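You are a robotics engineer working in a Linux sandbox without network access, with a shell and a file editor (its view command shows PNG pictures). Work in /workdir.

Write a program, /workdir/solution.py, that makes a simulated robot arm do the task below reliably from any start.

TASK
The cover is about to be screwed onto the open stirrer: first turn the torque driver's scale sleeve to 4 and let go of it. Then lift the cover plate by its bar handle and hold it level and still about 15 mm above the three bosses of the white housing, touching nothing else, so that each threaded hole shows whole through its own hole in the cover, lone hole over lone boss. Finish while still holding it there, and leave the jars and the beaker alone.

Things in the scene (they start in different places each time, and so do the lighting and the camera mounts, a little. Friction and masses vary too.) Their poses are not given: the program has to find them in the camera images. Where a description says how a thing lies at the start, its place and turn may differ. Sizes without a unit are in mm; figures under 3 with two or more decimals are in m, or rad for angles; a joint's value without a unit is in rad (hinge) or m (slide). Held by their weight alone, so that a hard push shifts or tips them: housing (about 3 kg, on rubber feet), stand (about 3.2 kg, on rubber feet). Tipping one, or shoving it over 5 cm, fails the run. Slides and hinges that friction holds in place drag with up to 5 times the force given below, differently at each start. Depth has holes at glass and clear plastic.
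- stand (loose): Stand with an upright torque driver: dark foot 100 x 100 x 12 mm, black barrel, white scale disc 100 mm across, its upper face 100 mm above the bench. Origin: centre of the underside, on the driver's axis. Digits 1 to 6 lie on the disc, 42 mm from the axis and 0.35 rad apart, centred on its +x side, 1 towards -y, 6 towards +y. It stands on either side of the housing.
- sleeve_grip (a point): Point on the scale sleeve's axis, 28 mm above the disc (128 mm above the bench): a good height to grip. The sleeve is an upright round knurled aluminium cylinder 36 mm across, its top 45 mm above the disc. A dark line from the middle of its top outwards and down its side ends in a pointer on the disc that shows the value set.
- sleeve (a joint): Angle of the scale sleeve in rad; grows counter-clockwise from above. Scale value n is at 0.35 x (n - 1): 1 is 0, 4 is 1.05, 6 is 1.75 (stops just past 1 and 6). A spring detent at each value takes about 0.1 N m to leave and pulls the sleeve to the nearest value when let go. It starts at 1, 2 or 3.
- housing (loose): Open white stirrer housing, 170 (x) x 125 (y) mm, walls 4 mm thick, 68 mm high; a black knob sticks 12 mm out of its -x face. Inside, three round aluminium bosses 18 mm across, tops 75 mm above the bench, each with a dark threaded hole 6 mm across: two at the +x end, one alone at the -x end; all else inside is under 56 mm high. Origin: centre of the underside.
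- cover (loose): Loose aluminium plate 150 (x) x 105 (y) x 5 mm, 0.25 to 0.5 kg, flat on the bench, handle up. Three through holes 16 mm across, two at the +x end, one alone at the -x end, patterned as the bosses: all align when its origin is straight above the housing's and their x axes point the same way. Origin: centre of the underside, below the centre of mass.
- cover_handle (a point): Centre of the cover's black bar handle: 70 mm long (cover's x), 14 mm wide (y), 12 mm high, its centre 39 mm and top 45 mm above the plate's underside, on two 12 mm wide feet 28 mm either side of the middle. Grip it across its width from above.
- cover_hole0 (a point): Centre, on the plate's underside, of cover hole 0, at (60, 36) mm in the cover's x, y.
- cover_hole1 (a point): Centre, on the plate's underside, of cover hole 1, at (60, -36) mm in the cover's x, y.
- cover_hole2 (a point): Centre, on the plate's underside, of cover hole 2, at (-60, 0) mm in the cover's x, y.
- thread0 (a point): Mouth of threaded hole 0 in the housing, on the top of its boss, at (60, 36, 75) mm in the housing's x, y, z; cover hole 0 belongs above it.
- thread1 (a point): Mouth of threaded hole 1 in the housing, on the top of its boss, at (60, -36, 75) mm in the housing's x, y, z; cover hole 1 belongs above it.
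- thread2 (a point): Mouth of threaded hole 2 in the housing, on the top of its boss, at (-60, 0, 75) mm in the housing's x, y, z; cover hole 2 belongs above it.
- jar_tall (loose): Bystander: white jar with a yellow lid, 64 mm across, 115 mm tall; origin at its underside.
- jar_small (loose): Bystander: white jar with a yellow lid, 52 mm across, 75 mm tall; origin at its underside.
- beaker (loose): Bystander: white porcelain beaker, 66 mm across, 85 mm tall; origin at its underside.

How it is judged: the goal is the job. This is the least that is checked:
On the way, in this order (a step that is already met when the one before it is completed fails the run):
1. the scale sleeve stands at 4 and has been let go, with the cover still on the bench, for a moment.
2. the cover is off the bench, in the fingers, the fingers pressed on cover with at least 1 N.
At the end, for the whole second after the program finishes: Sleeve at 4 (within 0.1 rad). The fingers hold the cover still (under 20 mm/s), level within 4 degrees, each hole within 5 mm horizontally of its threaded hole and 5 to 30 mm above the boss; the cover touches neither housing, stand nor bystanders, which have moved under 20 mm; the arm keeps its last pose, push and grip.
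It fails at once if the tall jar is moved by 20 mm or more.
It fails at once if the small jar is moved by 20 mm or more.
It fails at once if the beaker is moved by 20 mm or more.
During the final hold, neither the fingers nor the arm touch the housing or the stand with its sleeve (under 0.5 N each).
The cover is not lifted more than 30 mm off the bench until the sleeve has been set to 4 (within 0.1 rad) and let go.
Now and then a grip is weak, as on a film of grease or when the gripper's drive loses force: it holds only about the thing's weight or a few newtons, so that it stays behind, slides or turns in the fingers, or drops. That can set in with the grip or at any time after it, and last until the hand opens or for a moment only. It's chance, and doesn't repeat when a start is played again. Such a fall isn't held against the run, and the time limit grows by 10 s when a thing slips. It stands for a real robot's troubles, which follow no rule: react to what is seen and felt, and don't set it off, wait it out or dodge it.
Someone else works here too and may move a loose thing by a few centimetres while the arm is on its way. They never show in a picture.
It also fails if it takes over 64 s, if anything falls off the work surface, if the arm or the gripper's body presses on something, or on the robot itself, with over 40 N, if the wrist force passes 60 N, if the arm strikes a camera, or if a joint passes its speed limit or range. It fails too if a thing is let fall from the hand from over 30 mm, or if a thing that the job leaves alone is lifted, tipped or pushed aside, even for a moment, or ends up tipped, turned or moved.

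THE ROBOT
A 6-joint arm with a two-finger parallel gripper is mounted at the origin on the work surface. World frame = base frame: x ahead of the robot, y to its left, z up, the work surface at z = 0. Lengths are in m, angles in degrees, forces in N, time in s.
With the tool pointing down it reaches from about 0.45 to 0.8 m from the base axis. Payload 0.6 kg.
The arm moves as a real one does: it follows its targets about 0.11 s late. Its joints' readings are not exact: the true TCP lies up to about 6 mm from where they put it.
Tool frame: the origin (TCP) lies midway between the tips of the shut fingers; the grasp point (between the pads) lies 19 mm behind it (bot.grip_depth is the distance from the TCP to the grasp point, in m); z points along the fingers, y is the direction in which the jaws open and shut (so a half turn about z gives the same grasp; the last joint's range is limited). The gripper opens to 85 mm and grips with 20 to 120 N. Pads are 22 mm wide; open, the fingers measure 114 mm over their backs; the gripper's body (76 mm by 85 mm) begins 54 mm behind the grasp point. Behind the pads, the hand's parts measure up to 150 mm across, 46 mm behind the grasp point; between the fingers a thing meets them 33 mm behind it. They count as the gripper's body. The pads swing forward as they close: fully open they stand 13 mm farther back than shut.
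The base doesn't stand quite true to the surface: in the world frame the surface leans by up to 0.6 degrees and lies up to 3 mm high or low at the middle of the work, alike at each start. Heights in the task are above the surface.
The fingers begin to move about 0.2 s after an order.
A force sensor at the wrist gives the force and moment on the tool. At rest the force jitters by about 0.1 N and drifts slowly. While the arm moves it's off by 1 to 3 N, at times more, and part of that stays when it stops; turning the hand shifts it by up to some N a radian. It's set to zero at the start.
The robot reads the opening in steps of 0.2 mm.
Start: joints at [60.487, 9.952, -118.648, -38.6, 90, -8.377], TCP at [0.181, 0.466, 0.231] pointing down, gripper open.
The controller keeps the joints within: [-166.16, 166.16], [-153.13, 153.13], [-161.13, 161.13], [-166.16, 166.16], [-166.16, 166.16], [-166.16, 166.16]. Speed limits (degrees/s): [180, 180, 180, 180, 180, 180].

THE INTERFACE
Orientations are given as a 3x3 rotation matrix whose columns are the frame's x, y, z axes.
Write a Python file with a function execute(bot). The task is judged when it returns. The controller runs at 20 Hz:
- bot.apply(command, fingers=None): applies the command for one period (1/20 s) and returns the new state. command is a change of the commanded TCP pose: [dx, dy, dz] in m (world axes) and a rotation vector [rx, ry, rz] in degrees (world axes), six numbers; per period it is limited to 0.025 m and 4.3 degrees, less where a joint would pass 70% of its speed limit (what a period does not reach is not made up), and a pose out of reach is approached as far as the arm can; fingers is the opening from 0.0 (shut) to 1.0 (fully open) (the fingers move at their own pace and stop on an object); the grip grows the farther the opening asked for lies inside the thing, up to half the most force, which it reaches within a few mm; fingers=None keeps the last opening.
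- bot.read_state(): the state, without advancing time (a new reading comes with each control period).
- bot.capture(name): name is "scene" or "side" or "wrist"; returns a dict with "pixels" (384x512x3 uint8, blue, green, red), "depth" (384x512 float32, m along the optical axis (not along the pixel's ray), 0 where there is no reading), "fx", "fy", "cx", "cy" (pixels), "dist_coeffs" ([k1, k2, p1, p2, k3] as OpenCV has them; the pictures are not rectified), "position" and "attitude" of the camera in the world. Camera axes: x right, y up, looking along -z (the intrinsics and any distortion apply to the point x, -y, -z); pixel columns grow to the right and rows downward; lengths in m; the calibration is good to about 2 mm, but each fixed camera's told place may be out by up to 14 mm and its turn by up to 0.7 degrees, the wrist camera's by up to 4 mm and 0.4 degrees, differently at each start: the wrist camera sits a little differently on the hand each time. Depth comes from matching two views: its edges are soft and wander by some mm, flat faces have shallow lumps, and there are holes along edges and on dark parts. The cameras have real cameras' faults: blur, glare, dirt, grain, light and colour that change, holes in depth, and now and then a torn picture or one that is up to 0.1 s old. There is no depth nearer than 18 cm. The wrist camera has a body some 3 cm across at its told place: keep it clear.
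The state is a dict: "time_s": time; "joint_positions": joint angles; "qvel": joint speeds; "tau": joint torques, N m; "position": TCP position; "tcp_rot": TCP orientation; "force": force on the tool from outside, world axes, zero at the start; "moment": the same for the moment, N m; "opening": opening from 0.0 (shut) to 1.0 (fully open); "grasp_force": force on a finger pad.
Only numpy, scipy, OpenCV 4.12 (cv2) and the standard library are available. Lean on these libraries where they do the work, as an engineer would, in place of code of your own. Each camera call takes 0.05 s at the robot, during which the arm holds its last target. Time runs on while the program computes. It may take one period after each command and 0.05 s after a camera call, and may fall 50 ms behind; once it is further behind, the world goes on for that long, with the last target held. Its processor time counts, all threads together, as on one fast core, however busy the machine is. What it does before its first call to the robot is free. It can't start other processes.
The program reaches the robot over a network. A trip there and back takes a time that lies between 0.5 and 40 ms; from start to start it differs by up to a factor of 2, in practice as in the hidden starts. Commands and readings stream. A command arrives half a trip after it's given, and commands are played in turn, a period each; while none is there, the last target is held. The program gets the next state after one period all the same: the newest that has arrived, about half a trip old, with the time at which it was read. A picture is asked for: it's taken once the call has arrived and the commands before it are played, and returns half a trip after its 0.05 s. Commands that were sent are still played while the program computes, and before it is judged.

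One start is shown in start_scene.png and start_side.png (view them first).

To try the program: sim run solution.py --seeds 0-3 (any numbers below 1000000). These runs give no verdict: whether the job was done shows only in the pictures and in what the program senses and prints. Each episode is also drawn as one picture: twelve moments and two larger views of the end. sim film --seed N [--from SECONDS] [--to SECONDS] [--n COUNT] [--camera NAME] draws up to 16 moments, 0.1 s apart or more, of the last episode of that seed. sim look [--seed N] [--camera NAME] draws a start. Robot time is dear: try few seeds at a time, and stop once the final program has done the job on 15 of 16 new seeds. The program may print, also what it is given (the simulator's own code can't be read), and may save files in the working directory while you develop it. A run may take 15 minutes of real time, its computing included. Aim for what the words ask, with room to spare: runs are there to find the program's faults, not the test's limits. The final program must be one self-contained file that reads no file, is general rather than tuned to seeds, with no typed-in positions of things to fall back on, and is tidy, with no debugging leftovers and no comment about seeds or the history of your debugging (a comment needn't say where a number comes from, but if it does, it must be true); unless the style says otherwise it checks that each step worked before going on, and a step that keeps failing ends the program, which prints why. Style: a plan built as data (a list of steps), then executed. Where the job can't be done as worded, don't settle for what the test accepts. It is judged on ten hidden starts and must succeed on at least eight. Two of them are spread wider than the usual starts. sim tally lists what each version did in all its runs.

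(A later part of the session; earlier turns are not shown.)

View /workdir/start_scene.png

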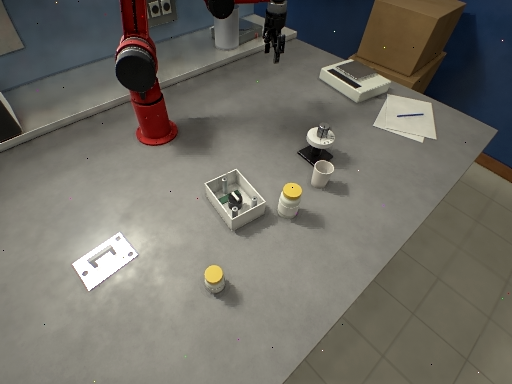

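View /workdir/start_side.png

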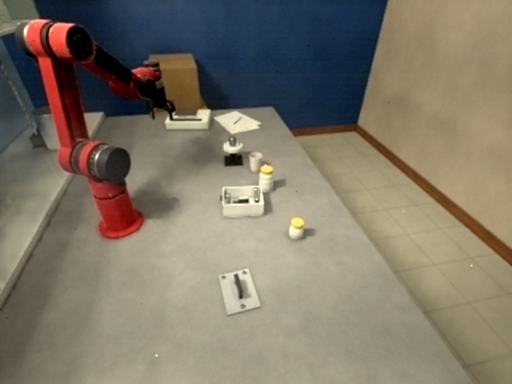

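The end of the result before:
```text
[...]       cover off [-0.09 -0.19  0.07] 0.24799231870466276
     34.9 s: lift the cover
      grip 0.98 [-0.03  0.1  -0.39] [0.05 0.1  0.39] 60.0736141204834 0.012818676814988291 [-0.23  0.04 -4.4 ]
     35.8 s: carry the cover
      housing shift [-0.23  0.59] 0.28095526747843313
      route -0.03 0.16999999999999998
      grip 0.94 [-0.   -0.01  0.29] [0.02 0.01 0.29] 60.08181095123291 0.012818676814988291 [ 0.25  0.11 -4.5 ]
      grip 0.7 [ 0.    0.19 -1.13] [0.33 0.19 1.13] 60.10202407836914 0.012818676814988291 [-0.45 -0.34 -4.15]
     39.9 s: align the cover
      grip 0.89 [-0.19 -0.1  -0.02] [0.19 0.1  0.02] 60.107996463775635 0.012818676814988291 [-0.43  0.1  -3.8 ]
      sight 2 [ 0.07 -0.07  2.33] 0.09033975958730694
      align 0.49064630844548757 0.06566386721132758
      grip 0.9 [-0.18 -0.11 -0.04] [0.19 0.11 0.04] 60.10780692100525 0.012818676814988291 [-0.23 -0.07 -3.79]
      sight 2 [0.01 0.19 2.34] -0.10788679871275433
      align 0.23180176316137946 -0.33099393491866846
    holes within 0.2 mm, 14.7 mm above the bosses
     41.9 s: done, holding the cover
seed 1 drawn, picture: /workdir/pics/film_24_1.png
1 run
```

View /workdir/pics/film_24_1.png

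```bash
cd /workdir; cat > shots.py <<'E'
import pickle,sys,cv2,numpy as np
d=pickle.load(open('data/%s.pkl'%sys.argv[1],'rb'))
t0,t1=(float(sys.argv[2]),float(sys.argv[3])) if len(sys.argv)>3 else (0,99)
ims=[]
for who,n,c,s in d['shots']:
    if (n=='wrist' or len(sys.argv)>4) and t0<=s['time_s']<=t1:
        im=c['pixels'].copy();g=np.percentile(im,98);im=np.clip(im*(230/max(g,60)),0,255).astype(np.uint8)
        cv2.putText(im,'%.1f %s'%(s['time_s'],'/'.join(who[:2])),(3,14),0,.5,(0,0,255),1);ims.append(im)
ims=ims[:20]
while len(ims)%4: ims.append(ims[0]*0)
cv2.imwrite('m.png',np.vstack([np.hstack(ims[i:i+4]) for i in range(0,len(ims),4)]))
E
cat > lg.py <<'E'
import pickle,sys,numpy as np
np.set_printoptions(precision=1,suppress=True,linewidth=200)
d=pickle.load(open('data/%s.pkl'%sys.argv[1],'rb'));k=int(sys.argv[4]) if len(sys.argv)>4 else 1
for who,c,f,s in d['log'][::k]:
    if float(sys.argv[2])<=s['time_s']<=float(sys.argv[3]):
        R=s['tcp_rot'];print('%.2f'%s['time_s'],'/'.join(who[1:-1]),c*[1e3,1e3,1e3,1,1,1],s['position']*1e3,'%.1f'%np.degrees(np.arctan2(R[1,0],R[0,0])),'F',s['force'],'Mz %.2f'%s['moment'][2],'gap %.1f g %.0f'%(s['opening']*85,s['grasp_force']))
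E
python3 shots.py a_01; python3 lg.py a_01 3.3 19
```

View /workdir/m.png

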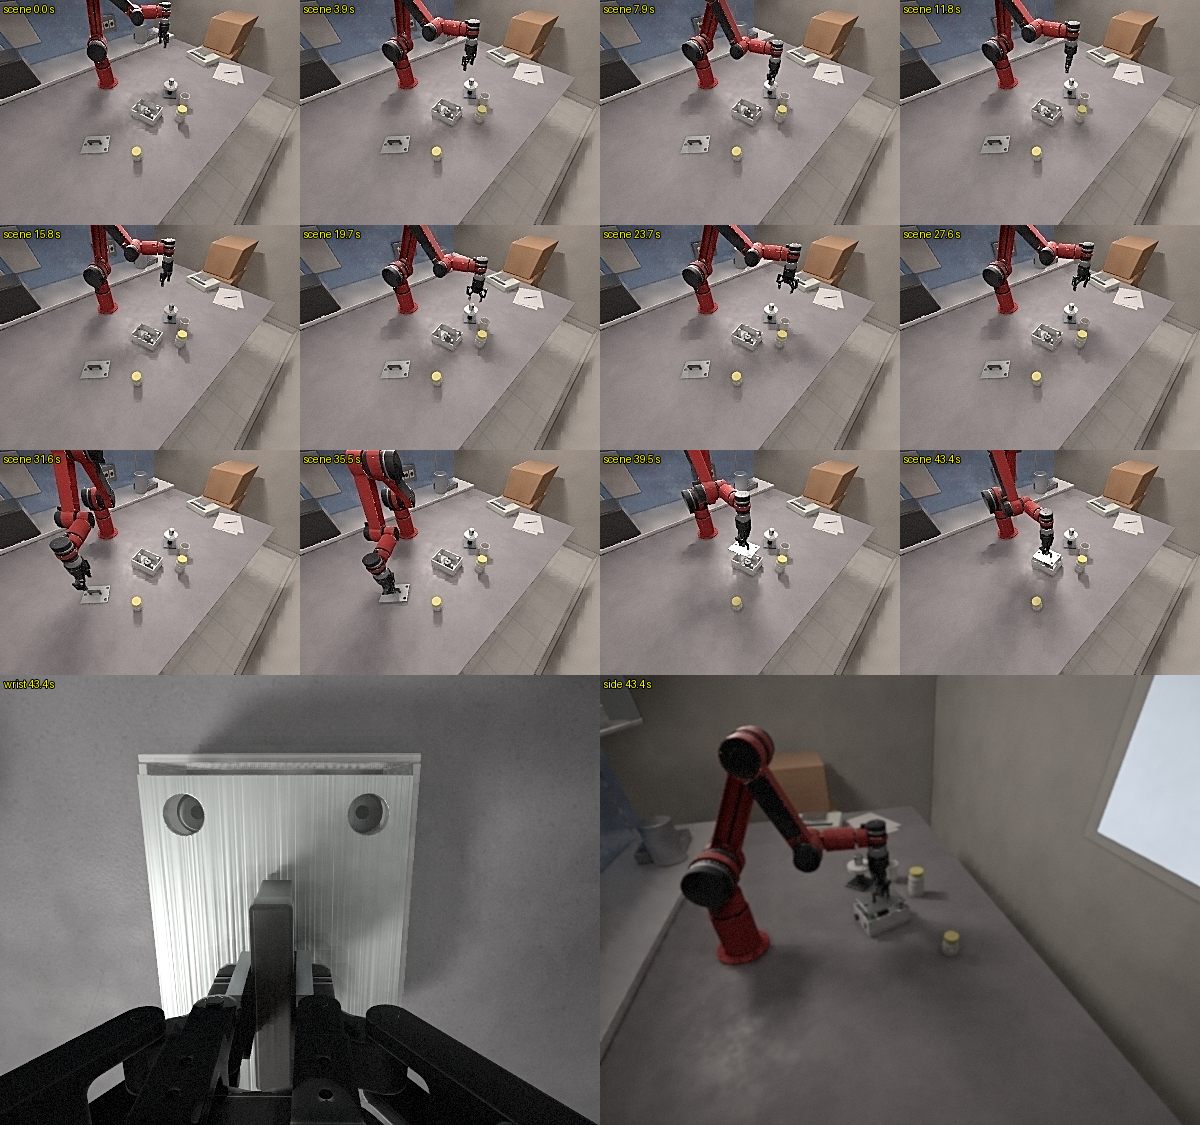

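```text
3.33 hover/move/settle/wait [0. 0. 0. 0. 0. 0.] [409.8 287.1 200.8] 11.7 F [-0.5 -0.  -0.4] Mz 0.01 gap 84.9 g 0
3.38 hover/move/settle/wait [0. 0. 0. 0. 0. 0.] [409.7 287.1 200.7] 11.6 F [-0.4 -0.1 -0.4] Mz 0.00 gap 84.9 g 0
3.43 hover/move/settle/wait [0. 0. 0. 0. 0. 0.] [409.6 287.  200.7] 11.5 F [-0.6  0.  -0.1] Mz 0.00 gap 84.9 g 0
3.60 hover/move [-0.1  0.1 -0.1  0.   0.   0. ] [409.4 287.  200.7] 11.5 F [-0.3  0.1 -0.4] Mz 0.00 gap 84.9 g 0
3.65 hover/move [-0.2  0.4 -0.2  0.   0.   0. ] [409.4 287.  200.7] 11.5 F [-0.4  0.1 -0.4] Mz 0.01 gap 84.9 g 0
3.70 hover/move [-0.2  0.5 -0.2  0.   0.   0. ] [409.3 287.1 200.7] 11.5 F [-0.3 -0.1 -0.4] Mz 0.01 gap 84.9 g 0
3.75 hover/move [-0.2  0.4 -0.2  0.   0.   0. ] [409.1 287.4 200.7] 11.5 F [ 0.   0.1 -0.4] Mz 0.00 gap 84.9 g 0
3.80 hover/move [-0.1  0.1 -0.1  0.   0.   0. ] [408.9 287.8 200.8] 11.5 F [-0.2  0.3 -0.4] Mz 0.02 gap 84.9 g 0
3.85 hover/move/settle/wait [0. 0. 0. 0. 0. 0.] [408.7 288.1 200.7] 11.5 F [-0.3  0.4 -0.4] Mz 0.02 gap 84.9 g 0
3.90 hover/move/settle/wait [0. 0. 0. 0. 0. 0.] [408.5 288.3 200.5] 11.5 F [-0.7  0.3 -0.2] Mz -0.00 gap 84.9 g 0
3.95 hover/move/settle/wait [0. 0. 0. 0. 0. 0.] [408.4 288.3 200.3] 11.5 F [-0.4  0.1 -0.4] Mz -0.00 gap 84.9 g 0
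4.00 hover/move/settle/wait [0. 0. 0. 0. 0. 0.] [408.4 288.4 200.2] 11.5 F [-0.4  0.3 -0.2] Mz 0.00 gap 84.9 g 0
4.05 hover/move/settle/wait [0. 0. 0. 0. 0. 0.] [408.4 288.4 200.1] 11.5 F [-0.5  0.3 -0.3] Mz 0.01 gap 84.9 g 0
4.22 feel_towards/move [ 0.3  0.1 -0.4  0.   0.   0. ] [408.3 288.4 199.9] 11.5 F [-0.4  0.2 -0.5] Mz 0.02 gap 84.9 g 0
4.28 feel_towards/move [ 0.8  0.2 -1.1  0.   0.   0. ] [408.4 288.5 199.8] 11.5 F [-0.5  0.1 -0.4] Mz 0.00 gap 84.9 g 0
4.33 feel_towards/move [ 1.4  0.3 -1.9  0.   0.   0. ] [408.8 288.7 199.5] 11.5 F [-0.7  0.  -0.1] Mz 0.01 gap 84.9 g 0
4.38 feel_towards/move [ 2.   0.4 -2.6  0.   0.   0. ] [409.6 289.1 198.7] 11.5 F [-0.6  0.   0.3] Mz -0.00 gap 84.9 g 0
4.42 feel_towards/move [ 2.5  0.5 -3.4  0.   0.   0. ] [410.9 289.6 197.2] 11.5 F [-0.8 -0.5  0.5] Mz -0.01 gap 84.9 g 0
4.47 feel_towards/move [ 3.1  0.6 -4.2  0.   0.   0. ] [412.7 290.  194.7] 11.5 F [-0.7 -0.2  0.3] Mz -0.00 gap 84.9 g 0
4.53 feel_towards/move [ 3.7  0.7 -4.9  0.   0.   0. ] [415.1 290.4 191.3] 11.5 F [0.1 0.3 0.2] Mz 0.01 gap 84.9 g 0
4.58 feel_towards/move [ 4.2  0.8 -5.7  0.   0.   0. ] [418.1 290.9 187.3] 11.5 F [ 0.  -0.1  0.7] Mz -0.00 gap 84.9 g 0
4.62 feel_towards/move [ 4.6  0.8 -6.2  0.   0.  -0. ] [421.6 291.6 182.5] 11.5 F [ 0.1 -0.3  0.3] Mz -0.01 gap 84.9 g 0
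4.67 feel_towards/move [ 4.3  0.7 -5.7  0.   0.  -0. ] [425.6 292.3 177.1] 11.5 F [-0.4 -0.6 -0.2] Mz 0.01 gap 84.9 g 0
4.72 feel_towards/move [ 3.7  0.6 -4.9  0.   0.  -0. ] [429.8 292.9 171.1] 11.5 F [-0.1 -0.1  0.2] Mz -0.00 gap 84.9 g 0
4.78 feel_towards/move [ 3.1  0.5 -4.2  0.   0.  -0. ] [433.8 293.4 165.1] 11.5 F [-0.1 -0.1 -0.1] Mz 0.01 gap 84.9 g 0
4.83 feel_towards/move [ 2.6  0.4 -3.4  0.   0.  -0. ] [437.3 293.9 159.7] 11.5 F [-0.1  0.3 -0.7] Mz 0.01 gap 84.9 g 0
4.88 feel_towards/move [ 2.   0.3 -2.6  0.   0.  -0. ] [440.6 294.3 155.1] 11.5 F [ 0.1  0.  -0.3] Mz -0.01 gap 84.9 g 0
4.92 feel_towards/move [ 1.4  0.2 -1.9  0.   0.  -0. ] [443.3 294.7 151.4] 11.5 F [-0.4  0.1 -0.9] Mz 0.01 gap 84.9 g 0
4.97 feel_towards/move [ 0.9  0.1 -1.1  0.   0.  -0. ] [445.4 295.  148.6] 11.5 F [-0.3 -0.3 -0.4] Mz -0.02 gap 84.9 g 0
5.03 feel_towards/move [ 0.3  0.  -0.4  0.   0.  -0. ] [447.1 295.3 146.7] 11.5 F [-0.2 -0.1 -0.5] Mz 0.00 gap 84.9 g 0
5.08 feel_towards/move [0. 0. 0. 0. 0. 0.] [448.2 295.4 145.7] 11.5 F [-0.4  0.2 -0.5] Mz 0.00 gap 84.9 g 0
5.12 feel_towards/move [0. 0. 0. 0. 0. 0.] [448.9 295.6 145.4] 11.5 F [-0.1  0.  -0.1] Mz 0.01 gap 84.9 g 0
5.17 feel_towards/move [0. 0. 0. 0. 0. 0.] [449.2 295.7 145.5] 11.5 F [-0.4  0.1 -0. ] Mz -0.00 gap 84.9 g 0
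5.22 feel_towards/move [0. 0. 0. 0. 0. 0.] [449.4 295.8 145.7] 11.5 F [-0.3  0.2  0.2] Mz 0.01 gap 84.9 g 0
5.28 feel_towards/move [0. 0. 0. 0. 0. 0.] [449.5 295.9 145.8] 11.5 F [-0.1  0.3  0.3] Mz 0.01 gap 84.9 g 0
5.33 feel_towards/settle/wait [0. 0. 0. 0. 0. 0.] [449.4 295.8 145.7] 11.5 F [-0.5  0.1  0.1] Mz 0.01 gap 84.9 g 0
5.38 feel_towards/settle/wait [0. 0. 0. 0. 0. 0.] [449.4 295.8 145.7] 11.5 F [-0.4  0.2 -0.2] Mz 0.01 gap 84.9 g 0
5.42 feel_towards/settle/wait [0. 0. 0. 0. 0. 0.] [449.5 295.8 145.8] 11.5 F [-0.3  0.2 -0. ] Mz 0.02 gap 84.9 g 0
5.47 feel_towards/settle/wait [0. 0. 0. 0. 0. 0.] [449.5 295.8 145.7] 11.5 F [-0.5  0.2 -0.1] Mz -0.00 gap 84.9 g 0
5.53 feel_towards/settle/wait [0. 0. 0. 0. 0. 0.] [449.5 295.7 145.7] 11.5 F [-0.3  0.1  0. ] Mz 0.01 gap 84.9 g 0
5.64 feel_towards/move [ 0.  -0.  -0.3 -0.   0.  -0. ] [449.5 295.7 145.7] 11.5 F [-0.3  0.2 -0.2] Mz 0.01 gap 84.9 g 0
5.69 feel_towards/move [ 0.  -0.  -0.8 -0.   0.  -0. ] [449.5 295.7 145.7] 11.5 F [-0.6 -0.   0.1] Mz 0.02 gap 84.9 g 0
5.74 feel_towards/move [ 0.  -0.  -1.4 -0.   0.  -0. ] [449.7 295.9 145.6] 11.5 F [-0.6  0.2  0.1] Mz -0.00 gap 84.9 g 0
5.79 feel_towards/move [ 0. -0. -2. -0.  0. -0.] [450.1 296.  145.2] 11.5 F [-0.5 -0.   0. ] Mz -0.01 gap 84.9 g 0
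5.84 feel_towards/move [ 0.  -0.  -2.5 -0.   0.  -0. ] [450.4 296.1 144.2] 11.5 F [-0.1 -0.1  0.4] Mz -0.01 gap 84.9 g 0
5.89 feel_towards/move [ 0.  -0.  -3.1 -0.   0.  -0. ] [450.3 296.1 142.2] 11.5 F [-0.6  0.2 -0.2] Mz 0.01 gap 84.9 g 0
5.94 feel_towards/move [ 0.  -0.  -3.3 -0.   0.  -0. ] [450.  295.9 139.5] 11.5 F [-0.7  0.1  0. ] Mz 0.01 gap 84.9 g 0
5.99 feel_towards/move [ 0.  -0.  -3.3 -0.   0.  -0. ] [449.8 295.8 136.4] 11.5 F [-1.2 -0.3 -0. ] Mz 0.01 gap 84.9 g 0
6.04 feel_towards/move [ 0.  -0.  -3.3 -0.   0.  -0. ] [449.7 295.7 133. ] 11.5 F [-0.2 -0.3  0.1] Mz 0.00 gap 84.9 g 0
6.09 feel_towards/move [ 0.  -0.  -3.3 -0.   0.  -0. ] [449.6 295.6 129.5] 11.5 F [-0.3  0.3 -0.2] Mz 0.00 gap 84.9 g 0
6.14 feel_towards/move [ 0.  -0.  -3.3 -0.   0.  -0. ] [449.5 295.6 126.1] 11.5 F [-0.5  0.3 -0.2] Mz 0.02 gap 84.9 g 0
6.19 feel_towards/move [ 0.  -0.  -3.1 -0.   0.  -0. ] [449.5 295.6 122.7] 11.5 F [-0.4  0.4 -0.3] Mz 0.00 gap 84.9 g 0
6.24 feel_towards/move [ 0.  -0.  -2.5 -0.   0.  -0. ] [449.5 295.5 119.4] 11.5 F [-0.5  0.3  0.1] Mz -0.00 gap 84.9 g 0
6.29 feel_towards/move [ 0. -0. -2. -0.  0. -0.] [449.4 295.5 116.3] 11.5 F [-0.3  0.1 -0.5] Mz -0.00 gap 84.9 g 0
6.34 feel_towards/move [ 0.  -0.  -1.4 -0.   0.  -0. ] [449.3 295.4 113.6] 11.5 F [-0.9  0.1 -0.7] Mz -0.02 gap 84.9 g 0
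6.39 feel_towards/move [ 0.  -0.  -0.8 -0.   0.  -0. ] [449.3 295.4 111.5] 11.5 F [-0.7  0.1 -0.3] Mz -0.01 gap 84.9 g 0
6.44 feel_towards/move [ 0.  -0.  -0.3 -0.   0.  -0. ] [449.3 295.4 110. ] 11.5 F [-0.2  0.2 -0.5] Mz 0.00 gap 84.9 g 0
6.49 feel_towards/move [ 0. -0.  0. -0.  0.  0.] [449.4 295.4 109.2] 11.5 F [-0.2 -0.2 -0.7] Mz -0.01 gap 84.9 g 0
6.54 feel_towards/move [ 0.  0.  0. -0.  0.  0.] [449.5 295.4 108.8] 11.5 F [-0.3  0.  -0.4] Mz -0.01 gap 84.9 g 0
6.59 feel_towards/move [ 0.  0.  0. -0.  0.  0.] [449.6 295.5 108.8] 11.5 F [-0.1  0.  -0.3] Mz -0.01 gap 84.9 g 0
6.64 feel_towards/move [ 0.  0.  0. -0.  0.  0.] [449.7 295.6 109. ] 11.5 F [-0.2 -0.  -0.1] Mz 0.00 gap 84.9 g 0
6.69 feel_towards/move [ 0.  0.  0. -0.  0.  0.] [449.8 295.6 109. ] 11.5 F [-0.1  0.2  0.2] Mz 0.00 gap 84.9 g 0
6.74 feel_towards/settle/wait [0. 0. 0. 0. 0. 0.] [449.7 295.5 108.9] 11.5 F [-0.2 -0.  -0.1] Mz 0.00 gap 84.9 g 0
6.79 feel_towards/settle/wait [0. 0. 0. 0. 0. 0.] [449.7 295.5 108.9] 11.5 F [ 0.1  0.  -0.1] Mz -0.01 gap 84.9 g 0
6.84 feel_towards/settle/wait [0. 0. 0. 0. 0. 0.] [449.7 295.5 108.9] 11.5 F [-0.3 -0.  -0.1] Mz -0.01 gap 84.9 g 0
6.89 feel_towards/settle/wait [0. 0. 0. 0. 0. 0.] [449.6 295.5 108.9] 11.5 F [-0.3 -0.1 -0.1] Mz 0.01 gap 84.9 g 0
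6.94 feel_towards/settle/wait [0. 0. 0. 0. 0. 0.] [449.6 295.5 108.9] 11.5 F [-0.   0.2 -0.2] Mz 0.01 gap 84.9 g 0
7.06 set_gap/wait [0. 0. 0. 0. 0. 0.] [449.6 295.4 108.7] 11.5 F [-0.1  0.1 -0.3] Mz -0.01 gap 84.9 g 0
7.11 set_gap/wait [0. 0. 0. 0. 0. 0.] [449.6 295.4 108.7] 11.5 F [-0.   0.2 -0. ] Mz -0.00 gap 84.9 g 0
7.16 set_gap/wait [0. 0. 0. 0. 0. 0.] [449.6 295.4 108.7] 11.5 F [-0.1 -0.  -0.4] Mz 0.01 gap 84.9 g 0
7.21 set_gap/wait [0. 0. 0. 0. 0. 0.] [449.6 295.4 108.7] 11.5 F [-0.1 -0.2 -0.1] Mz -0.01 gap 84.9 g 0
7.26 set_gap/wait [0. 0. 0. 0. 0. 0.] [449.6 295.4 108.7] 11.5 F [-0.2 -0.  -0.2] Mz 0.01 gap 80.5 g 0
7.31 set_gap/wait [0. 0. 0. 0. 0. 0.] [449.6 295.4 108.7] 11.5 F [-0.1  0.1  0.1] Mz 0.01 gap 74.0 g 0
7.36 set_gap/wait [0. 0. 0. 0. 0. 0.] [449.5 295.4 108.7] 11.5 F [-0.3 -0.2  0. ] Mz -0.01 gap 67.2 g 0
7.41 set_gap/wait [0. 0. 0. 0. 0. 0.] [449.5 295.4 108.7] 11.5 F [-0.2 -0.2 -0. ] Mz -0.00 gap 60.0 g 0
7.46 set_gap/wait [0. 0. 0. 0. 0. 0.] [449.5 295.4 108.6] 11.5 F [-0.1 -0.2  0.1] Mz 0.00 gap 52.7 g 0
7.51 set_gap/wait [0. 0. 0. 0. 0. 0.] [449.5 295.4 108.6] 11.5 F [-0.3 -0.1 -0.1] Mz 0.00 gap 45.2 g 0
7.56 set_gap/wait [0. 0. 0. 0. 0. 0.] [449.5 295.4 108.6] 11.5 F [-0.2 -0.1 -0.1] Mz -0.00 gap 44.0 g 0
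7.61 set_gap/wait [0. 0. 0. 0. 0. 0.] [449.5 295.4 108.7] 11.5 F [-0.3  0.1 -0.1] Mz 0.00 gap 44.0 g 0
7.66 set_gap/wait [0. 0. 0. 0. 0. 0.] [449.5 295.4 108.7] 11.5 F [-0.6 -0.1  0.1] Mz 0.00 gap 44.0 g 0
7.71 set_gap/wait [0. 0. 0. 0. 0. 0.] [449.5 295.4 108.6] 11.5 F [-0.1  0.1 -0.1] Mz 0.01 gap 44.0 g 0
7.76  [0. 0. 0. 0. 0. 0.] [449.5 295.4 108.6] 11.5 F [-0.2 -0.2 -0.2] Mz 0.00 gap 44.0 g 0
7.81  [0. 0. 0. 0. 0. 0.] [449.5 295.4 108.7] 11.5 F [-0.1  0.  -0.2] Mz -0.00 gap 44.0 g 0
7.86  [0. 0. 0. 0. 0. 0.] [449.5 295.4 108.6] 11.5 F [-0.  -0.2 -0.2] Mz -0.01 gap 44.0 g 0
7.91  [0. 0. 0. 0. 0. 0.] [449.5 295.4 108.6] 11.5 F [-0.  -0.1 -0.2] Mz 0.00 gap 44.0 g 0
7.96  [0. 0. 0. 0. 0. 0.] [449.5 295.4 108.7] 11.5 F [-0.2 -0.2 -0.3] Mz 0.01 gap 43.1 g 0
8.01  [0. 0. 0. 0. 0. 0.] [449.5 295.4 108.6] 11.5 F [-0.2 -0.  -0. ] Mz 0.02 gap 41.6 g 0
8.06  [0. 0. 0. 0. 0. 0.] [449.5 295.4 108.6] 11.5 F [-0.4  0.   0.1] Mz -0.00 gap 40.4 g 0
8.11  [0. 0. 0. 0. 0. 0.] [449.5 295.4 108.7] 11.5 F [-0.1 -0.1 -0.1] Mz -0.01 gap 38.9 g 0
8.16  [0. 0. 0. 0. 0. 0.] [449.5 295.4 108.7] 11.5 F [-0.   0.1 -0.1] Mz 0.01 gap 37.7 g 0
8.21  [0. 0. 0. 0. 0. 0.] [449.5 295.4 108.6] 11.5 F [-0.3 -0.1 -0.1] Mz -0.01 gap 36.3 g 0
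8.26  [0. 0. 0. 0. 0. 0.] [449.6 295.2 108.8] 11.5 F [-1.5 -1.1  0.8] Mz -0.00 gap 35.3 g 20
8.31  [0. 0. 0. 0. 0. 0.] [449.7 295.2 108.9] 11.5 F [-2.5 -1.7  2.6] Mz -0.02 gap 34.6 g 53
8.36  [-0. -0.  0.  0.  0.  0.] [449.7 295.2 108.9] 11.5 F [-3.  -2.1  3.9] Mz -0.02 gap 34.3 g 59
8.41  [-0. -0.  0.  0.  0.  0.] [449.7 295.2 108.9] 11.5 F [-3.1 -1.9  4.1] Mz -0.02 gap 34.3 g 59
8.46  [-0. -0.  0.  0.  0.  0.] [449.7 295.2 108.9] 11.5 F [-3.2 -2.   4.4] Mz -0.00 gap 34.3 g 59
8.51  [-0. -0.  0.  0.  0.  0.] [449.7 295.2 108.9] 11.5 F [-2.8 -2.   4.4] Mz -0.01 gap 34.3 g 59
8.56  [-0. -0.  0.  0.  0.  0.] [449.7 295.2 108.9] 11.5 F [-2.7 -2.   4.3] Mz -0.00 gap 34.3 g 59
8.61  [-0. -0.  0.  0.  0.  0.] [449.7 295.2 108.9] 11.5 F [-2.5 -1.7  4.3] Mz -0.01 gap 34.3 g 59
8.66  [-0.  -0.   0.   0.  -0.   0.2] [449.7 295.2 108.9] 11.5 F [-2.5 -1.6  4.2] Mz -0.02 gap 34.3 g 59
8.71  [-0.  -0.   0.   0.  -0.   0.7] [449.7 295.2 108.9] 11.6 F [-2.3 -1.7  4.1] Mz -0.05 gap 34.3 g 59
8.76  [-0.  -0.   0.   0.  -0.   1.2] [449.7 295.2 108.9] 11.9 F [-2.  -1.3  4.2] Mz -0.14 gap 34.3 g 59
8.81  [ 0.   0.   0.   0.  -0.   1.7] [449.7 295.1 108.9] 12.5 F [-1.9 -1.1  4.1] Mz -0.35 gap 34.3 g 59
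8.86  [ 0.  0.  0.  0. -0.  2.] [449.7 295.1 108.9] 13.6 F [-2.4 -1.4  4.3] Mz -0.64 gap 34.3 g 59
8.91  [-0. -0.  0.  0. -0.  2.] [449.7 295.2 108.9] 15.3 F [-2.4 -1.7  3.5] Mz -0.18 gap 34.3 g 59
8.96  [-0. -0.  0.  0. -0.  2.] [449.7 295.2 108.9] 17.1 F [-2.9 -1.3  4.4] Mz -0.08 gap 34.3 g 59
9.01  [-0. -0.  0.  0. -0.  2.] [449.7 295.2 108.9] 19.0 F [-2.6 -1.8  4.6] Mz -0.06 gap 34.3 g 59
9.06  [-0. -0.  0.  0. -0.  2.] [449.7 295.2 108.9] 21.0 F [-1.9 -1.7  4.7] Mz -0.04 gap 34.3 g 59
9.11  [ 0.  0.  0.  0. -0.  2.] [449.7 295.2 108.9] 23.0 F [-2.2 -2.   4.6] Mz -0.02 gap 34.3 g 59
9.16  [-0.  -0.   0.   0.  -0.   1.7] [449.7 295.2 108.9] 25.0 F [-1.8 -1.5  4.7] Mz -0.02 gap 34.3 g 59
9.21  [ 0.   0.   0.   0.  -0.   1.2] [449.7 295.2 108.9] 27.0 F [-1.7 -1.4  4.5] Mz -0.00 gap 34.3 g 59
9.26  [ 0.   0.   0.   0.  -0.   0.7] [449.7 295.2 108.9] 28.7 F [-1.6 -1.1  4. ] Mz 0.01 gap 34.3 g 59
9.31  [ 0.   0.   0.   0.  -0.   0.2] [449.7 295.2 108.9] 29.9 F [-1.5 -1.   3.7] Mz 0.03 gap 34.3 g 59
9.36  [0. 0. 0. 0. 0. 0.] [449.7 295.2 108.9] 30.8 F [-1.6 -1.4  3.9] Mz 0.03 gap 34.3 g 59
9.41  [0. 0. 0. 0. 0. 0.] [449.6 295.2 108.9] 31.2 F [-1.4 -1.   3.7] Mz 0.01 gap 34.3 g 59
9.46  [0. 0. 0. 0. 0. 0.] [449.6 295.2 108.9] 31.5 F [-1.1 -1.1  3.3] Mz -0.01 gap 34.3 g 59
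9.51  [0. 0. 0. 0. 0. 0.] [449.6 295.2 108.9] 31.6 F [-1.2 -1.2  3.8] Mz -0.04 gap 34.3 g 59
9.56  [0. 0. 0. 0. 0. 0.] [449.6 295.2 108.9] 31.6 F [-0.8 -1.1  4. ] Mz -0.04 gap 34.3 g 59
9.61  [0. 0. 0. 0. 0. 0.] [449.6 295.1 108.9] 31.6 F [-0.9 -1.   3.9] Mz -0.04 gap 34.3 g 59
9.66 set_gap/wait [0. 0. 0. 0. 0. 0.] [449.6 295.1 108.9] 31.6 F [-1.1 -1.2  4. ] Mz -0.04 gap 34.3 g 59
9.71 set_gap/wait [0. 0. 0. 0. 0. 0.] [449.6 295.1 108.9] 31.6 F [-0.7 -1.   3.8] Mz -0.03 gap 34.3 g 59
9.76 set_gap/wait [0. 0. 0. 0. 0. 0.] [449.6 295.1 108.9] 31.6 F [-0.7 -1.1  3.9] Mz -0.04 gap 34.3 g 59
9.81 set_gap/wait [0. 0. 0. 0. 0. 0.] [449.6 295.2 108.9] 31.6 F [-0.6 -1.1  3.9] Mz -0.03 gap 34.3 g 59
9.86 set_gap/wait [0. 0. 0. 0. 0. 0.] [449.  295.1 108.1] 31.7 F [ 0.1  0.1 -0.2] Mz -0.01 gap 39.2 g 0
9.91 set_gap/wait [0. 0. 0. 0. 0. 0.] [448.2 294.9 107.5] 31.7 F [-0.9 -0.2 -0.8] Mz 0.00 gap 46.4 g 0
9.96 set_gap/wait [0. 0. 0. 0. 0. 0.] [448.5 295.  107.8] 31.7 F [-0.3 -0.1 -0.1] Mz -0.00 gap 53.7 g 0
10.01 set_gap/wait [0. 0. 0. 0. 0. 0.] [448.6 294.9 107.9] 31.7 F [-0.1 -0.1 -0.2] Mz 0.00 gap 60.9 g 0
10.06 set_gap/wait [0. 0. 0. 0. 0. 0.] [448.2 295.  107.6] 31.7 F [-0.4  0.1 -0.5] Mz 0.00 gap 68.2 g 0
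10.11 set_gap/wait [0. 0. 0. 0. 0. 0.] [448.4 294.9 107.7] 31.7 F [-0.4 -0.1  0. ] Mz 0.01 gap 75.0 g 0
10.16 set_gap/wait [0. 0. 0. 0. 0. 0.] [448.5 295.  107.9] 31.7 F [-0.  -0.3  0.1] Mz 0.01 gap 81.5 g 0
10.21 set_gap/wait [0. 0. 0. 0. 0. 0.] [448.4 295.  107.7] 31.7 F [-0.2  0.  -0.1] Mz -0.01 gap 84.9 g 0
10.26 set_gap/wait [0. 0. 0. 0. 0. 0.] [448.4 294.9 107.7] 31.7 F [-0.  -0.1 -0.4] Mz 0.01 gap 84.9 g 0
10.31 set_gap/wait [0. 0. 0. 0. 0. 0.] [448.5 295.  107.8] 31.7 F [-0.1 -0.1 -0.2] Mz -0.01 gap 84.9 g 0
10.36 read_sleeve/hover/rise/move [ 0.  -0.   0.4  0.   0.  -0. ] [448.4 295.  107.8] 31.7 F [-0.1 -0.  -0.2] Mz 0.00 gap 84.9 g 0
10.41 read_sleeve/hover/rise/move [0.  0.  1.3 0.  0.  0. ] [448.4 294.9 107.7] 31.7 F [-0.1 -0.1 -0.1] Mz -0.00 gap 84.9 g 0
10.46 read_sleeve/hover/rise/move [0.  0.  2.2 0.  0.  0. ] [448.1 294.8 107.6] 31.7 F [ 0.2  0.2 -0.3] Mz 0.01 gap 84.9 g 0
10.51 read_sleeve/hover/rise/move [0.  0.  3.1 0.  0.  0. ] [447.4 294.4 108. ] 31.7 F [ 0.1 -0.2 -0.9] Mz -0.00 gap 84.9 g 0
10.56 read_sleeve/hover/rise/move [0. 0. 4. 0. 0. 0.] [447.2 294.4 109.8] 31.7 F [-0.4 -0.3 -1.4] Mz -0.00 gap 84.9 g 0
< truncated lines 139-164 >
...0.01 gap 84.9 g 0
11.91 read_sleeve/hover/move/settle/wait [0. 0. 0. 0. 0. 0.] [416.5 275.  199.6] 31.7 F [-0.4 -0.1  0.2] Mz 0.00 gap 84.9 g 0
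11.96 read_sleeve/hover/move/settle/wait [0. 0. 0. 0. 0. 0.] [415.9 274.6 199.9] 31.7 F [-0.1 -0.2  0.1] Mz 0.01 gap 84.9 g 0
12.01 read_sleeve/hover/move/settle/wait [0. 0. 0. 0. 0. 0.] [415.6 274.4 199.8] 31.7 F [ 0.1 -0.4 -0.2] Mz -0.01 gap 84.9 g 0
12.06 read_sleeve/hover/move/settle/wait [0. 0. 0. 0. 0. 0.] [415.4 274.3 199.6] 31.6 F [-0.1 -0.1 -0.1] Mz 0.01 gap 84.9 g 0
12.11 read_sleeve/hover/move/settle/wait [0. 0. 0. 0. 0. 0.] [415.4 274.2 199.5] 31.6 F [-0.3 -0.4 -0.3] Mz -0.00 gap 84.9 g 0
12.27 hover/move [ 0.5 -1.   0.   0.  -0.  -0.1] [415.4 274.2 199.5] 31.6 F [-0.1 -0.1 -0.4] Mz 0.01 gap 84.9 g 0
12.32 hover/move [ 1.3 -3.1  0.   0.  -0.  -0.2] [415.5 274.  199.6] 31.6 F [-0.2  0.2 -0.1] Mz -0.01 gap 84.9 g 0
12.37 hover/move [ 2.2 -5.1  0.   0.  -0.  -0.3] [415.9 272.9 199.5] 31.6 F [-0.6  0.5 -0.4] Mz 0.01 gap 84.9 g 0
12.42 hover/move [ 3.  -7.2  0.   0.  -0.  -0.5] [416.9 270.2 199.4] 31.4 F [-0.8  0.6  0.4] Mz 0.01 gap 84.9 g 0
12.47 hover/move [ 3.6 -9.3  0.   0.  -0.  -0.6] [418.8 265.5 199.3] 31.2 F [-0.7  1.2  0.2] Mz 0.00 gap 84.9 g 0
12.52 hover/move [  4.2 -11.4   0.    0.   -0.   -0.7] [421.5 258.8 199.3] 30.7 F [-1.2  1.2  0.9] Mz 0.00 gap 84.9 g 0
12.57 hover/move [  4.5 -13.5   0.    0.   -0.   -0.9] [425.1 250.1 199.5] 30.2 F [-0.3  1.2  0.3] Mz 0.02 gap 84.9 g 0
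12.62 hover/move [  4.7 -15.7   0.    0.   -0.   -1. ] [429.1 239.4 199.6] 29.5 F [0.1 1.1 0.3] Mz 0.01 gap 84.9 g 0
12.67 hover/move [  4.7 -17.9   0.    0.   -0.   -1.1] [433.6 226.5 199.7] 28.7 F [0.  0.8 0.9] Mz 0.02 gap 84.9 g 0
12.72 hover/move [  4.1 -19.    0.    0.   -0.   -1.2] [438.2 211.5 199.7] 27.7 F [-1.  0.  1.] Mz 0.00 gap 84.9 g 0
12.77 hover/move [  3.3 -19.    0.    0.   -0.   -1.2] [442.9 194.5 199.8] 26.6 F [-0.7 -0.2  0.6] Mz 0.01 gap 84.9 g 0
12.82 hover/move [  2.5 -19.    0.    0.   -0.   -1.2] [447.1 176.2 199.9] 25.5 F [0.6 0.2 0.1] Mz 0.00 gap 84.9 g 0
12.87 hover/move [  1.8 -19.    0.    0.   -0.   -1.2] [450.7 157.4 200. ] 24.3 F [ 0.7 -0.1 -0.6] Mz -0.01 gap 84.9 g 0
12.92 hover/move [  1.  -18.9   0.    0.   -0.   -1.2] [453.5 138.4 200.1] 23.1 F [0.9 0.3 0.9] Mz 0.02 gap 84.9 g 0
12.97 hover/move [  0.2 -17.7   0.    0.   -0.   -1.1] [455.5 119.4 200.2] 21.9 F [0.2 0.3 0.6] Mz -0.00 gap 84.9 g 0
13.02 hover/move [ -0.4 -15.6   0.    0.   -0.   -1. ] [456.7 100.7 200.2] 20.7 F [-0.5 -1.  -0. ] Mz -0.01 gap 84.9 g 0
13.07 hover/move [ -0.8 -13.4   0.    0.   -0.   -0.9] [457.2  82.9 200.3] 19.5 F [-0.  -0.7 -0. ] Mz 0.00 gap 84.9 g 0
13.12 hover/move [ -0.9 -11.3   0.    0.   -0.   -0.7] [457.   66.9 200.4] 18.5 F [-0.1  0.1  0.3] Mz -0.00 gap 84.9 g 0
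13.17 hover/move [-1.  -9.2  0.   0.  -0.  -0.6] [456.3  52.9 200.4] 17.6 F [-0.2 -0.1  0.7] Mz 0.01 gap 84.9 g 0
13.22 hover/move [-0.9 -7.1  0.   0.  -0.  -0.5] [455.4  40.9 200.4] 16.8 F [ 0.8 -1.3  0.5] Mz 0.00 gap 84.9 g 0
13.27 hover/move [-0.7 -5.   0.   0.  -0.  -0.3] [454.4  31.1 200.5] 16.2 F [ 0.3 -0.2 -0.2] Mz 0.00 gap 84.9 g 0
13.32 hover/move [-0.4 -3.   0.   0.  -0.  -0.2] [453.5  23.4 200.5] 15.7 F [ 0.1 -0.2 -0.2] Mz 0.00 gap 84.9 g 0
13.37 hover/move [-0.2 -1.   0.   0.  -0.  -0.1] [452.7  17.7 200.5] 15.3 F [-0.2 -0.7  0.1] Mz -0.00 gap 84.9 g 0
13.42 hover/move/settle/wait [0. 0. 0. 0. 0. 0.] [452.2  14.2 200.5] 15.1 F [-0.6 -1.  -0.3] Mz -0.01 gap 84.9 g 0
13.47 hover/move/settle/wait [0. 0. 0. 0. 0. 0.] [451.9  12.6 200.5] 15.0 F [-0.3 -0.5  0.1] Mz 0.01 gap 84.9 g 0
13.52 hover/move/settle/wait [0. 0. 0. 0. 0. 0.] [451.8  12.2 200.4] 15.0 F [-0.3  0.3  0.1] Mz -0.01 gap 84.9 g 0
13.57 hover/move/settle/wait [0. 0. 0. 0. 0. 0.] [451.8  12.2 200.4] 15.0 F [-0.2  0.1 -0. ] Mz 0.01 gap 84.9 g 0
13.62 hover/move/settle/wait [0. 0. 0. 0. 0. 0.] [451.8  12.2 200.4] 15.0 F [-0.3  0.2 -0.3] Mz 0.00 gap 84.9 g 0
14.07 hover/move [ 0.   1.1 -0.   0.   0.   0. ] [451.8  12.3 200.4] 15.0 F [-0.2  0.5 -0.1] Mz 0.00 gap 84.9 g 0
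14.12 hover/move [ 0.1  3.3 -0.   0.   0.   0. ] [451.8  12.3 200.4] 15.0 F [-0.1  0.1 -0.2] Mz 0.02 gap 84.9 g 0
14.18 hover/move [ 0.1  5.5 -0.   0.   0.   0. ] [451.8  13.1 200.4] 14.9 F [ 0.1 -0.8  0.2] Mz 0.01 gap 84.9 g 0
14.22 hover/move [ 0.1  7.7 -0.   0.   0.   0. ] [451.7  16.  200.4] 14.9 F [-0.5 -0.9  0.5] Mz 0.01 gap 84.9 g 0
14.28 hover/move [-0.1  9.9 -0.   0.   0.   0. ] [451.6  21.  200.2] 14.9 F [-0.7 -1.2  0.1] Mz -0.01 gap 84.9 g 0
14.32 hover/move [-0.4 12.1 -0.   0.   0.   0. ] [451.8  28.2 200.2] 14.9 F [-0.6 -0.8  0. ] Mz 0.01 gap 84.9 g 0
14.38 hover/move [-0.9 14.4 -0.   0.   0.   0. ] [451.9  37.5 200.3] 14.9 F [-0.6 -1.1  0.3] Mz -0.00 gap 84.9 g 0
14.43 hover/move [-1.6 16.6 -0.   0.   0.   0. ] [451.7  48.9 200.4] 14.9 F [ 0.2 -1.1 -0.5] Mz 0.01 gap 84.9 g 0
14.47 hover/move [-2.6 18.7 -0.   0.   0.   0. ] [451.1  62.6 200.5] 14.9 F [-0.7 -0.  -0.5] Mz 0.01 gap 84.9 g 0
14.53 hover/move [-3.6 19.8 -0.   0.   0.   0. ] [449.7  78.5 200.5] 14.9 F [-0.4 -0.4 -0.3] Mz -0.00 gap 84.9 g 0
14.57 hover/move [-4.4 19.6 -0.   0.   0.   0. ] [447.4  96.3 200.4] 14.9 F [-0.5  0.3 -0.3] Mz 0.00 gap 84.9 g 0
14.62 hover/move [-5.3 19.5 -0.   0.   0.   0. ] [444.2 115.3 200.4] 14.9 F [0.4 0.3 0.2] Mz 0.00 gap 84.9 g 0
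14.68 hover/move [-6.2 19.3 -0.   0.   0.   0. ] [440.1 134.8 200.4] 15.0 F [ 0.9  0.1 -0.3] Mz -0.00 gap 84.9 g 0
14.72 hover/move [-7.  19.1 -0.   0.   0.   0. ] [435.  154.3 200.3] 15.0 F [-0.3 -0.1 -0.1] Mz -0.00 gap 84.9 g 0
14.78 hover/move [-7.9 18.8 -0.   0.   0.  -0. ] [429.1 173.7 200.3] 15.0 F [ 1.1  0.  -0.7] Mz -0.00 gap 84.9 g 0
14.82 hover/move [-8.7 18.5 -0.   0.   0.  -0. ] [422.3 192.8 200.3] 15.0 F [ 0.5 -0.4 -0.1] Mz 0.01 gap 84.9 g 0
14.88 hover/move [-9.6 18.1 -0.   0.   0.  -0. ] [414.7 211.7 200.2] 15.0 F [ 0.4 -0.5  0.6] Mz -0.00 gap 84.9 g 0
14.93 hover/move [-10.4  17.7  -0.    0.    0.   -0. ] [406.2 230.3 200.2] 15.0 F [ 0.1 -0.6 -0.4] Mz 0.00 gap 84.9 g 0
14.97 hover/move [-11.2  17.3  -0.    0.    0.   -0. ] [396.9 248.5 200.2] 15.0 F [ 0.2 -0.1  0. ] Mz -0.00 gap 84.9 g 0
15.03 hover/move [-11.3  15.9  -0.    0.    0.   -0. ] [386.7 266.4 200.1] 15.0 F [ 0.2 -0.9 -0.2] Mz 0.01 gap 84.9 g 0
15.07 hover/move [-10.5  13.7  -0.    0.    0.   -0. ] [375.9 283.6 200.1] 15.0 F [0.3 0.2 0.3] Mz -0.00 gap 84.9 g 0
15.12 hover/move [-9.5 11.6 -0.   0.   0.  -0. ] [364.8 299.7 200. ] 15.1 F [-0.7  0.5 -0.3] Mz 0.01 gap 84.9 g 0
15.18 hover/move [-8.4  9.6 -0.   0.   0.  -0. ] [354.1 313.9 200. ] 15.1 F [-0.7  0.6 -0.8] Mz -0.01 gap 84.9 g 0
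15.22 hover/move [-7.   7.7 -0.   0.   0.  -0. ] [344.3 326.  199.9] 15.1 F [-0.9  0.8 -0.9] Mz -0.00 gap 84.9 g 0
15.28 hover/move [-5.6  5.9 -0.   0.   0.  -0. ] [335.5 336.3 199.9] 15.2 F [-1.3  1.4 -0.6] Mz 0.01 gap 84.9 g 0
15.32 hover/move [-4.1  4.1 -0.   0.   0.  -0. ] [328.  344.5 199.8] 15.2 F [-0.7  0.5 -0.8] Mz -0.00 gap 84.9 g 0
15.38 hover/move [-2.5  2.5 -0.   0.   0.  -0. ] [321.9 351.  199.8] 15.2 F [-0.3 -0.  -0.5] Mz 0.01 gap 84.9 g 0
15.43 hover/move [-0.8  0.8 -0.   0.   0.  -0. ] [317.3 355.6 199.8] 15.2 F [-0.8  0.2  0.4] Mz 0.00 gap 84.9 g 0
15.47 hover/move/settle/wait [0. 0. 0. 0. 0. 0.] [314.4 358.5 199.8] 15.2 F [-1.   0.3 -0. ] Mz 0.00 gap 84.9 g 0
15.53 hover/move/settle/wait [0. 0. 0. 0. 0. 0.] [313.1 359.9 199.8] 15.1 F [-0.9  0.5 -0.3] Mz 0.00 gap 84.9 g 0
15.57 hover/move/settle/wait [0. 0. 0. 0. 0. 0.] [312.8 360.4 199.8] 15.1 F [-0.6  0.  -0.4] Mz -0.01 gap 84.9 g 0
15.62 hover/move/settle/wait [0. 0. 0. 0. 0. 0.] [312.8 360.4 199.9] 15.0 F [-0.3 -0.1 -0.6] Mz -0.00 gap 84.9 g 0
15.68 hover/move/settle/wait [0. 0. 0. 0. 0. 0.] [312.9 360.4 199.9] 15.0 F [-0.4 -0.3 -0.3] Mz 0.00 gap 84.9 g 0
16.15 close_on_handle/move [ 0.5 -0.1  0.  -0.   0.  -0.2] [312.7 360.7 199.9] 15.0 F [-0.4 -0.1 -0.3] Mz 0.01 gap 84.9 g 0
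16.20 close_on_handle/move [ 1.5 -0.2  0.  -0.  -0.  -0.6] [312.8 360.7 199.9] 14.9 F [-0.9 -0.2 -0.4] Mz 0.01 gap 84.9 g 0
16.25 close_on_handle/move [ 2.5 -0.3  0.  -0.  -0.  -1. ] [313.  360.9 199.9] 14.7 F [-1.   0.  -0.5] Mz -0.01 gap 84.9 g 0
16.30 close_on_handle/move [ 3.6 -0.5  0.1 -0.  -0.  -1.4] [314.2 360.9 199.9] 14.1 F [-1.   0.5 -0.3] Mz 0.00 gap 84.9 g 0
16.35 close_on_handle/move [ 4.6 -0.7  0.1 -0.  -0.  -1.9] [316.5 360.6 200. ] 13.2 F [-1.1 -0.3 -0.3] Mz -0.00 gap 80.5 g 0
16.40 close_on_handle/move [ 5.6 -0.9  0.1 -0.  -0.  -2.3] [319.8 360.2 200.1] 11.8 F [-0.9  0.2 -0.1] Mz 0.01 gap 74.0 g 0
16.45 close_on_handle/move [ 6.7 -1.1  0.1 -0.  -0.  -2.7] [324.1 359.5 200.1] 10.1 F [-0.7  0.4 -0.5] Mz 0.01 gap 68.4 g 0
16.50 close_on_handle/move [ 7.7 -1.4  0.1 -0.  -0.  -3.1] [329.4 358.7 200.1] 8.0 F [-1.2 -0.1 -0.5] Mz 0.01 gap 68.0 g 0
16.55 close_on_handle/move [ 8.8 -1.8  0.2 -0.  -0.  -3.5] [335.7 357.7 200.2] 5.4 F [-1.2 -0.  -0.7] Mz 0.00 gap 68.0 g 0
16.60 close_on_handle/move [ 9.3 -2.1  0.2 -0.  -0.  -3.7] [343.1 356.4 200.3] 2.4 F [-1.1  0.2 -0.6] Mz -0.01 gap 68.0 g 0
16.65 close_on_handle/move [ 9.3 -2.3  0.2 -0.  -0.  -3.7] [351.4 354.7 200.4] -0.9 F [-0.9 -0.1 -0.1] Mz -0.00 gap 68.0 g 0
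16.70 close_on_handle/move [ 9.3 -2.5  0.2 -0.  -0.  -3.7] [360.4 352.7 200.6] -4.4 F [-0.6  0.4 -0.4] Mz -0.01 gap 68.0 g 0
16.75 close_on_handle/move [ 9.4 -2.7  0.2 -0.  -0.  -3.7] [369.6 350.5 200.7] -8.1 F [-1.1  0.5  0.3] Mz -0.01 gap 68.0 g 0
16.80 close_on_handle/move [ 9.4 -2.9  0.2 -0.  -0.  -3.7] [378.9 348.1 200.7] -11.8 F [-0.7  0.4 -0.2] Mz 0.01 gap 68.0 g 0
16.85 close_on_handle/move [ 9.4 -3.1  0.2 -0.  -0.  -3.7] [388.2 345.4 200.8] -15.5 F [-0.1  0.2 -0.9] Mz 0.00 gap 68.0 g 0
16.90 close_on_handle/move [ 9.4 -3.4  0.2 -0.  -0.  -3.7] [397.6 342.5 200.9] -19.2 F [-0.1  0.1 -0.4] Mz -0.01 gap 68.0 g 0
16.95 close_on_handle/move [ 9.4 -3.6  0.2 -0.  -0.  -3.7] [406.9 339.4 201. ] -23.0 F [-0.8  0.   0.8] Mz 0.01 gap 68.0 g 0
17.00 close_on_handle/move [ 8.8 -3.6  0.2 -0.  -0.  -3.5] [416.3 336.1 201.1] -26.7 F [-0.6  0.4  0.3] Mz -0.01 gap 68.0 g 0
17.05 close_on_handle/move [ 7.8 -3.3  0.1 -0.  -0.  -3.1] [425.6 332.6 201.2] -30.4 F [-0.4  0.3 -0.4] Mz -0.00 gap 68.0 g 0
17.10 close_on_handle/move [ 6.7 -3.   0.1 -0.  -0.  -2.7] [434.4 329.  201.3] -33.9 F [-0.5  0.6 -0.4] Mz -0.03 gap 68.0 g 0
17.15 close_on_handle/move [ 5.7 -2.6  0.1 -0.  -0.  -2.3] [442.4 325.6 201.4] -37.0 F [ 0.4  0.9 -0.5] Mz -0.02 gap 68.0 g 0
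17.20 close_on_handle/move [ 4.7 -2.2  0.1 -0.  -0.  -1.9] [449.5 322.5 201.4] -39.8 F [-0.4  0.4 -0.9] Mz -0.00 gap 68.0 g 0
17.25 close_on_handle/move [ 3.6 -1.7  0.1 -0.  -0.  -1.5] [455.5 319.7 201.4] -42.3 F [-0.3  0.  -0.7] Mz -0.01 gap 68.0 g 0
17.30 close_on_handle/move [ 2.6 -1.3  0.  -0.  -0.  -1. ] [460.5 317.4 201.5] -44.3 F [-0.1 -0.1 -0.6] Mz -0.01 gap 68.0 g 0
17.35 close_on_handle/move [ 1.5 -0.8  0.  -0.  -0.  -0.6] [464.4 315.5 201.5] -45.8 F [-0.1 -0.1 -1.1] Mz 0.00 gap 68.0 g 0
17.40 close_on_handle/move [ 0.5 -0.3  0.  -0.  -0.  -0.2] [467.3 314.  201.5] -47.0 F [-0.3 -0.3 -0.4] Mz -0.02 gap 68.0 g 0
17.45 close_on_handle/wait [0. 0. 0. 0. 0. 0.] [469.2 313.1 201.6] -47.8 F [-0.3  0.4  0.1] Mz -0.01 gap 68.0 g 0
17.50 close_on_handle/wait [0. 0. 0. 0. 0. 0.] [470.1 312.7 201.7] -48.2 F [-0.3  0.2 -0.5] Mz -0.01 gap 68.0 g 0
17.55 close_on_handle/wait [0. 0. 0. 0. 0. 0.] [470.4 312.6 202. ] -48.3 F [-0.7  0.4 -0.4] Mz -0.00 gap 68.0 g 0
17.60 close_on_handle/feel_towards/move [ 0.  -0.  -0.5 -0.   0.   0. ] [470.5 312.7 202.2] -48.4 F [-0.6  0.4  0. ] Mz -0.02 gap 68.0 g 0
17.65 close_on_handle/feel_towards/move [ 0.  -0.  -1.4 -0.   0.   0. ] [470.5 312.7 202.2] -48.4 F [-0.8  0.2 -0.3] Mz -0.00 gap 68.0 g 0
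17.70 close_on_handle/feel_towards/move [ 0.  -0.  -2.3 -0.   0.   0. ] [470.6 312.8 202. ] -48.4 F [-0.8  0.6 -0.5] Mz -0.01 gap 68.0 g 0
17.75 close_on_handle/feel_towards/move [ 0.  -0.  -3.3 -0.   0.   0. ] [471.3 313.1 201.8] -48.4 F [-0.5  0.6  0.6] Mz 0.00 gap 68.0 g 0
17.80 close_on_handle/feel_towards/move [ 0.  -0.  -4.2 -0.   0.   0. ] [471.8 313.2 200.3] -48.5 F [-0.8  0.6  0.7] Mz -0.01 gap 68.0 g 0
17.85 close_on_handle/feel_towards/move [ 0.  -0.  -5.1 -0.   0.   0. ] [471.7 313.1 197.1] -48.5 F [-0.1  0.5  0.5] Mz -0.01 gap 68.0 g 0
17.90 close_on_handle/feel_towards/move [ 0. -0. -6. -0.  0.  0.] [471.4 312.9 192.7] -48.5 F [-0.4  0.6  0.2] Mz -0.01 gap 68.0 g 0
17.95 close_on_handle/feel_towards/move [ 0. -0. -7. -0.  0.  0.] [471.3 312.8 187.5] -48.5 F [-0.7  0.4 -0.2] Mz -0.02 gap 68.0 g 0
18.00 close_on_handle/feel_towards/move [ 0.  -0.  -7.5  0.  -0.  -0. ] [471.3 312.8 181.7] -48.5 F [-0.7  0.4  0.4] Mz -0.00 gap 68.0 g 0
18.05 close_on_handle/feel_towards/move [ 0. -0. -7.  0. -0. -0.] [471.4 312.8 175.1] -48.5 F [-0.2  0.7  0.3] Mz -0.00 gap 68.0 g 0
18.10 close_on_handle/feel_towards/move [ 0. -0. -6.  0. -0. -0.] [471.3 312.7 167.8] -48.5 F [ 0.1  0.3 -0. ] Mz -0.01 gap 68.0 g 0
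18.15 close_on_handle/feel_towards/move [ 0.  -0.  -5.1  0.  -0.  -0. ] [470.9 312.5 160.5] -48.5 F [-0.5  0.5 -0.6] Mz -0.01 gap 68.0 g 0
18.20 close_on_handle/feel_towards/move [ 0.  -0.  -4.2  0.  -0.  -0. ] [470.7 312.3 153.9] -48.5 F [-0.3  0.3 -0.3] Mz -0.01 gap 68.0 g 0
18.25 close_on_handle/feel_towards/move [ 0.  -0.  -3.3  0.  -0.  -0. ] [470.6 312.3 148.4] -48.5 F [-0.3  0.4 -0.2] Mz -0.01 gap 68.0 g 0
18.30 close_on_handle/feel_towards/move [ 0.  -0.  -2.3  0.  -0.  -0. ] [470.6 312.3 143.9] -48.5 F [-0.3  0.6 -0.6] Mz -0.01 gap 68.0 g 0
18.35 close_on_handle/feel_towards/move [ 0.  -0.  -1.4  0.  -0.  -0. ] [470.6 312.3 140.4] -48.5 F [-0.4  0.5 -0.4] Mz -0.01 gap 68.0 g 0
18.40 close_on_handle/feel_towards/move [ 0.  -0.  -0.5  0.  -0.  -0. ] [470.7 312.3 138. ] -48.5 F [-0.3  0.2 -0.7] Mz -0.00 gap 68.0 g 0
18.45 close_on_handle/feel_towards/move [ 0.  0.  0. -0.  0.  0.] [470.8 312.4 136.6] -48.5 F [-1.1  0.5 -0.5] Mz -0.01 gap 68.0 g 0
18.50 close_on_handle/feel_towards/move [ 0.  0.  0.  0. -0. -0.] [470.9 312.4 136.1] -48.5 F [-1.   0.3 -0.3] Mz -0.00 gap 68.0 g 0
18.55 close_on_handle/feel_towards/move [ 0. -0. -0.  0.  0.  0.] [471.2 312.5 136.2] -48.5 F [-0.9  0.4 -0.2] Mz -0.01 gap 68.0 g 0
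18.60 close_on_handle/feel_towards/move [ 0.  0.  0.  0.  0. -0.] [471.4 312.7 136.5] -48.5 F [-0.9  0.4 -0.2] Mz -0.01 gap 68.0 g 0
18.65 close_on_handle/feel_towards/move [0. 0. 0. 0. 0. 0.] [471.4 312.7 136.5] -48.5 F [-0.6  0.4 -0.2] Mz -0.01 gap 68.0 g 0
18.70 close_on_handle/feel_towards/settle/wait [0. 0. 0. 0. 0. 0.] [471.3 312.6 136.4] -48.5 F [-0.6  0.3 -0.2] Mz -0.01 gap 68.0 g 0
18.75 close_on_handle/feel_towards/settle/wait [0. 0. 0. 0. 0. 0.] [471.2 312.6 136.3] -48.5 F [-0.6  0.1 -0.2] Mz -0.00 gap 68.0 g 0
18.80 close_on_handle/feel_towards/settle/wait [0. 0. 0. 0. 0. 0.] [471.2 312.6 136.3] -48.5 F [-0.6  0.1 -0.4] Mz -0.00 gap 68.0 g 0
18.85 close_on_handle/feel_towards/settle/wait [0. 0. 0. 0. 0. 0.] [471.2 312.5 136.3] -48.5 F [-0.3  0.3 -0.2] Mz -0.00 gap 68.0 g 0
18.90 close_on_handle/feel_towards/settle/wait [0. 0. 0. 0. 0. 0.] [471.1 312.5 136.2] -48.5 F [-0.5  0.1 -0.1] Mz -0.01 gap 68.0 g 0
```

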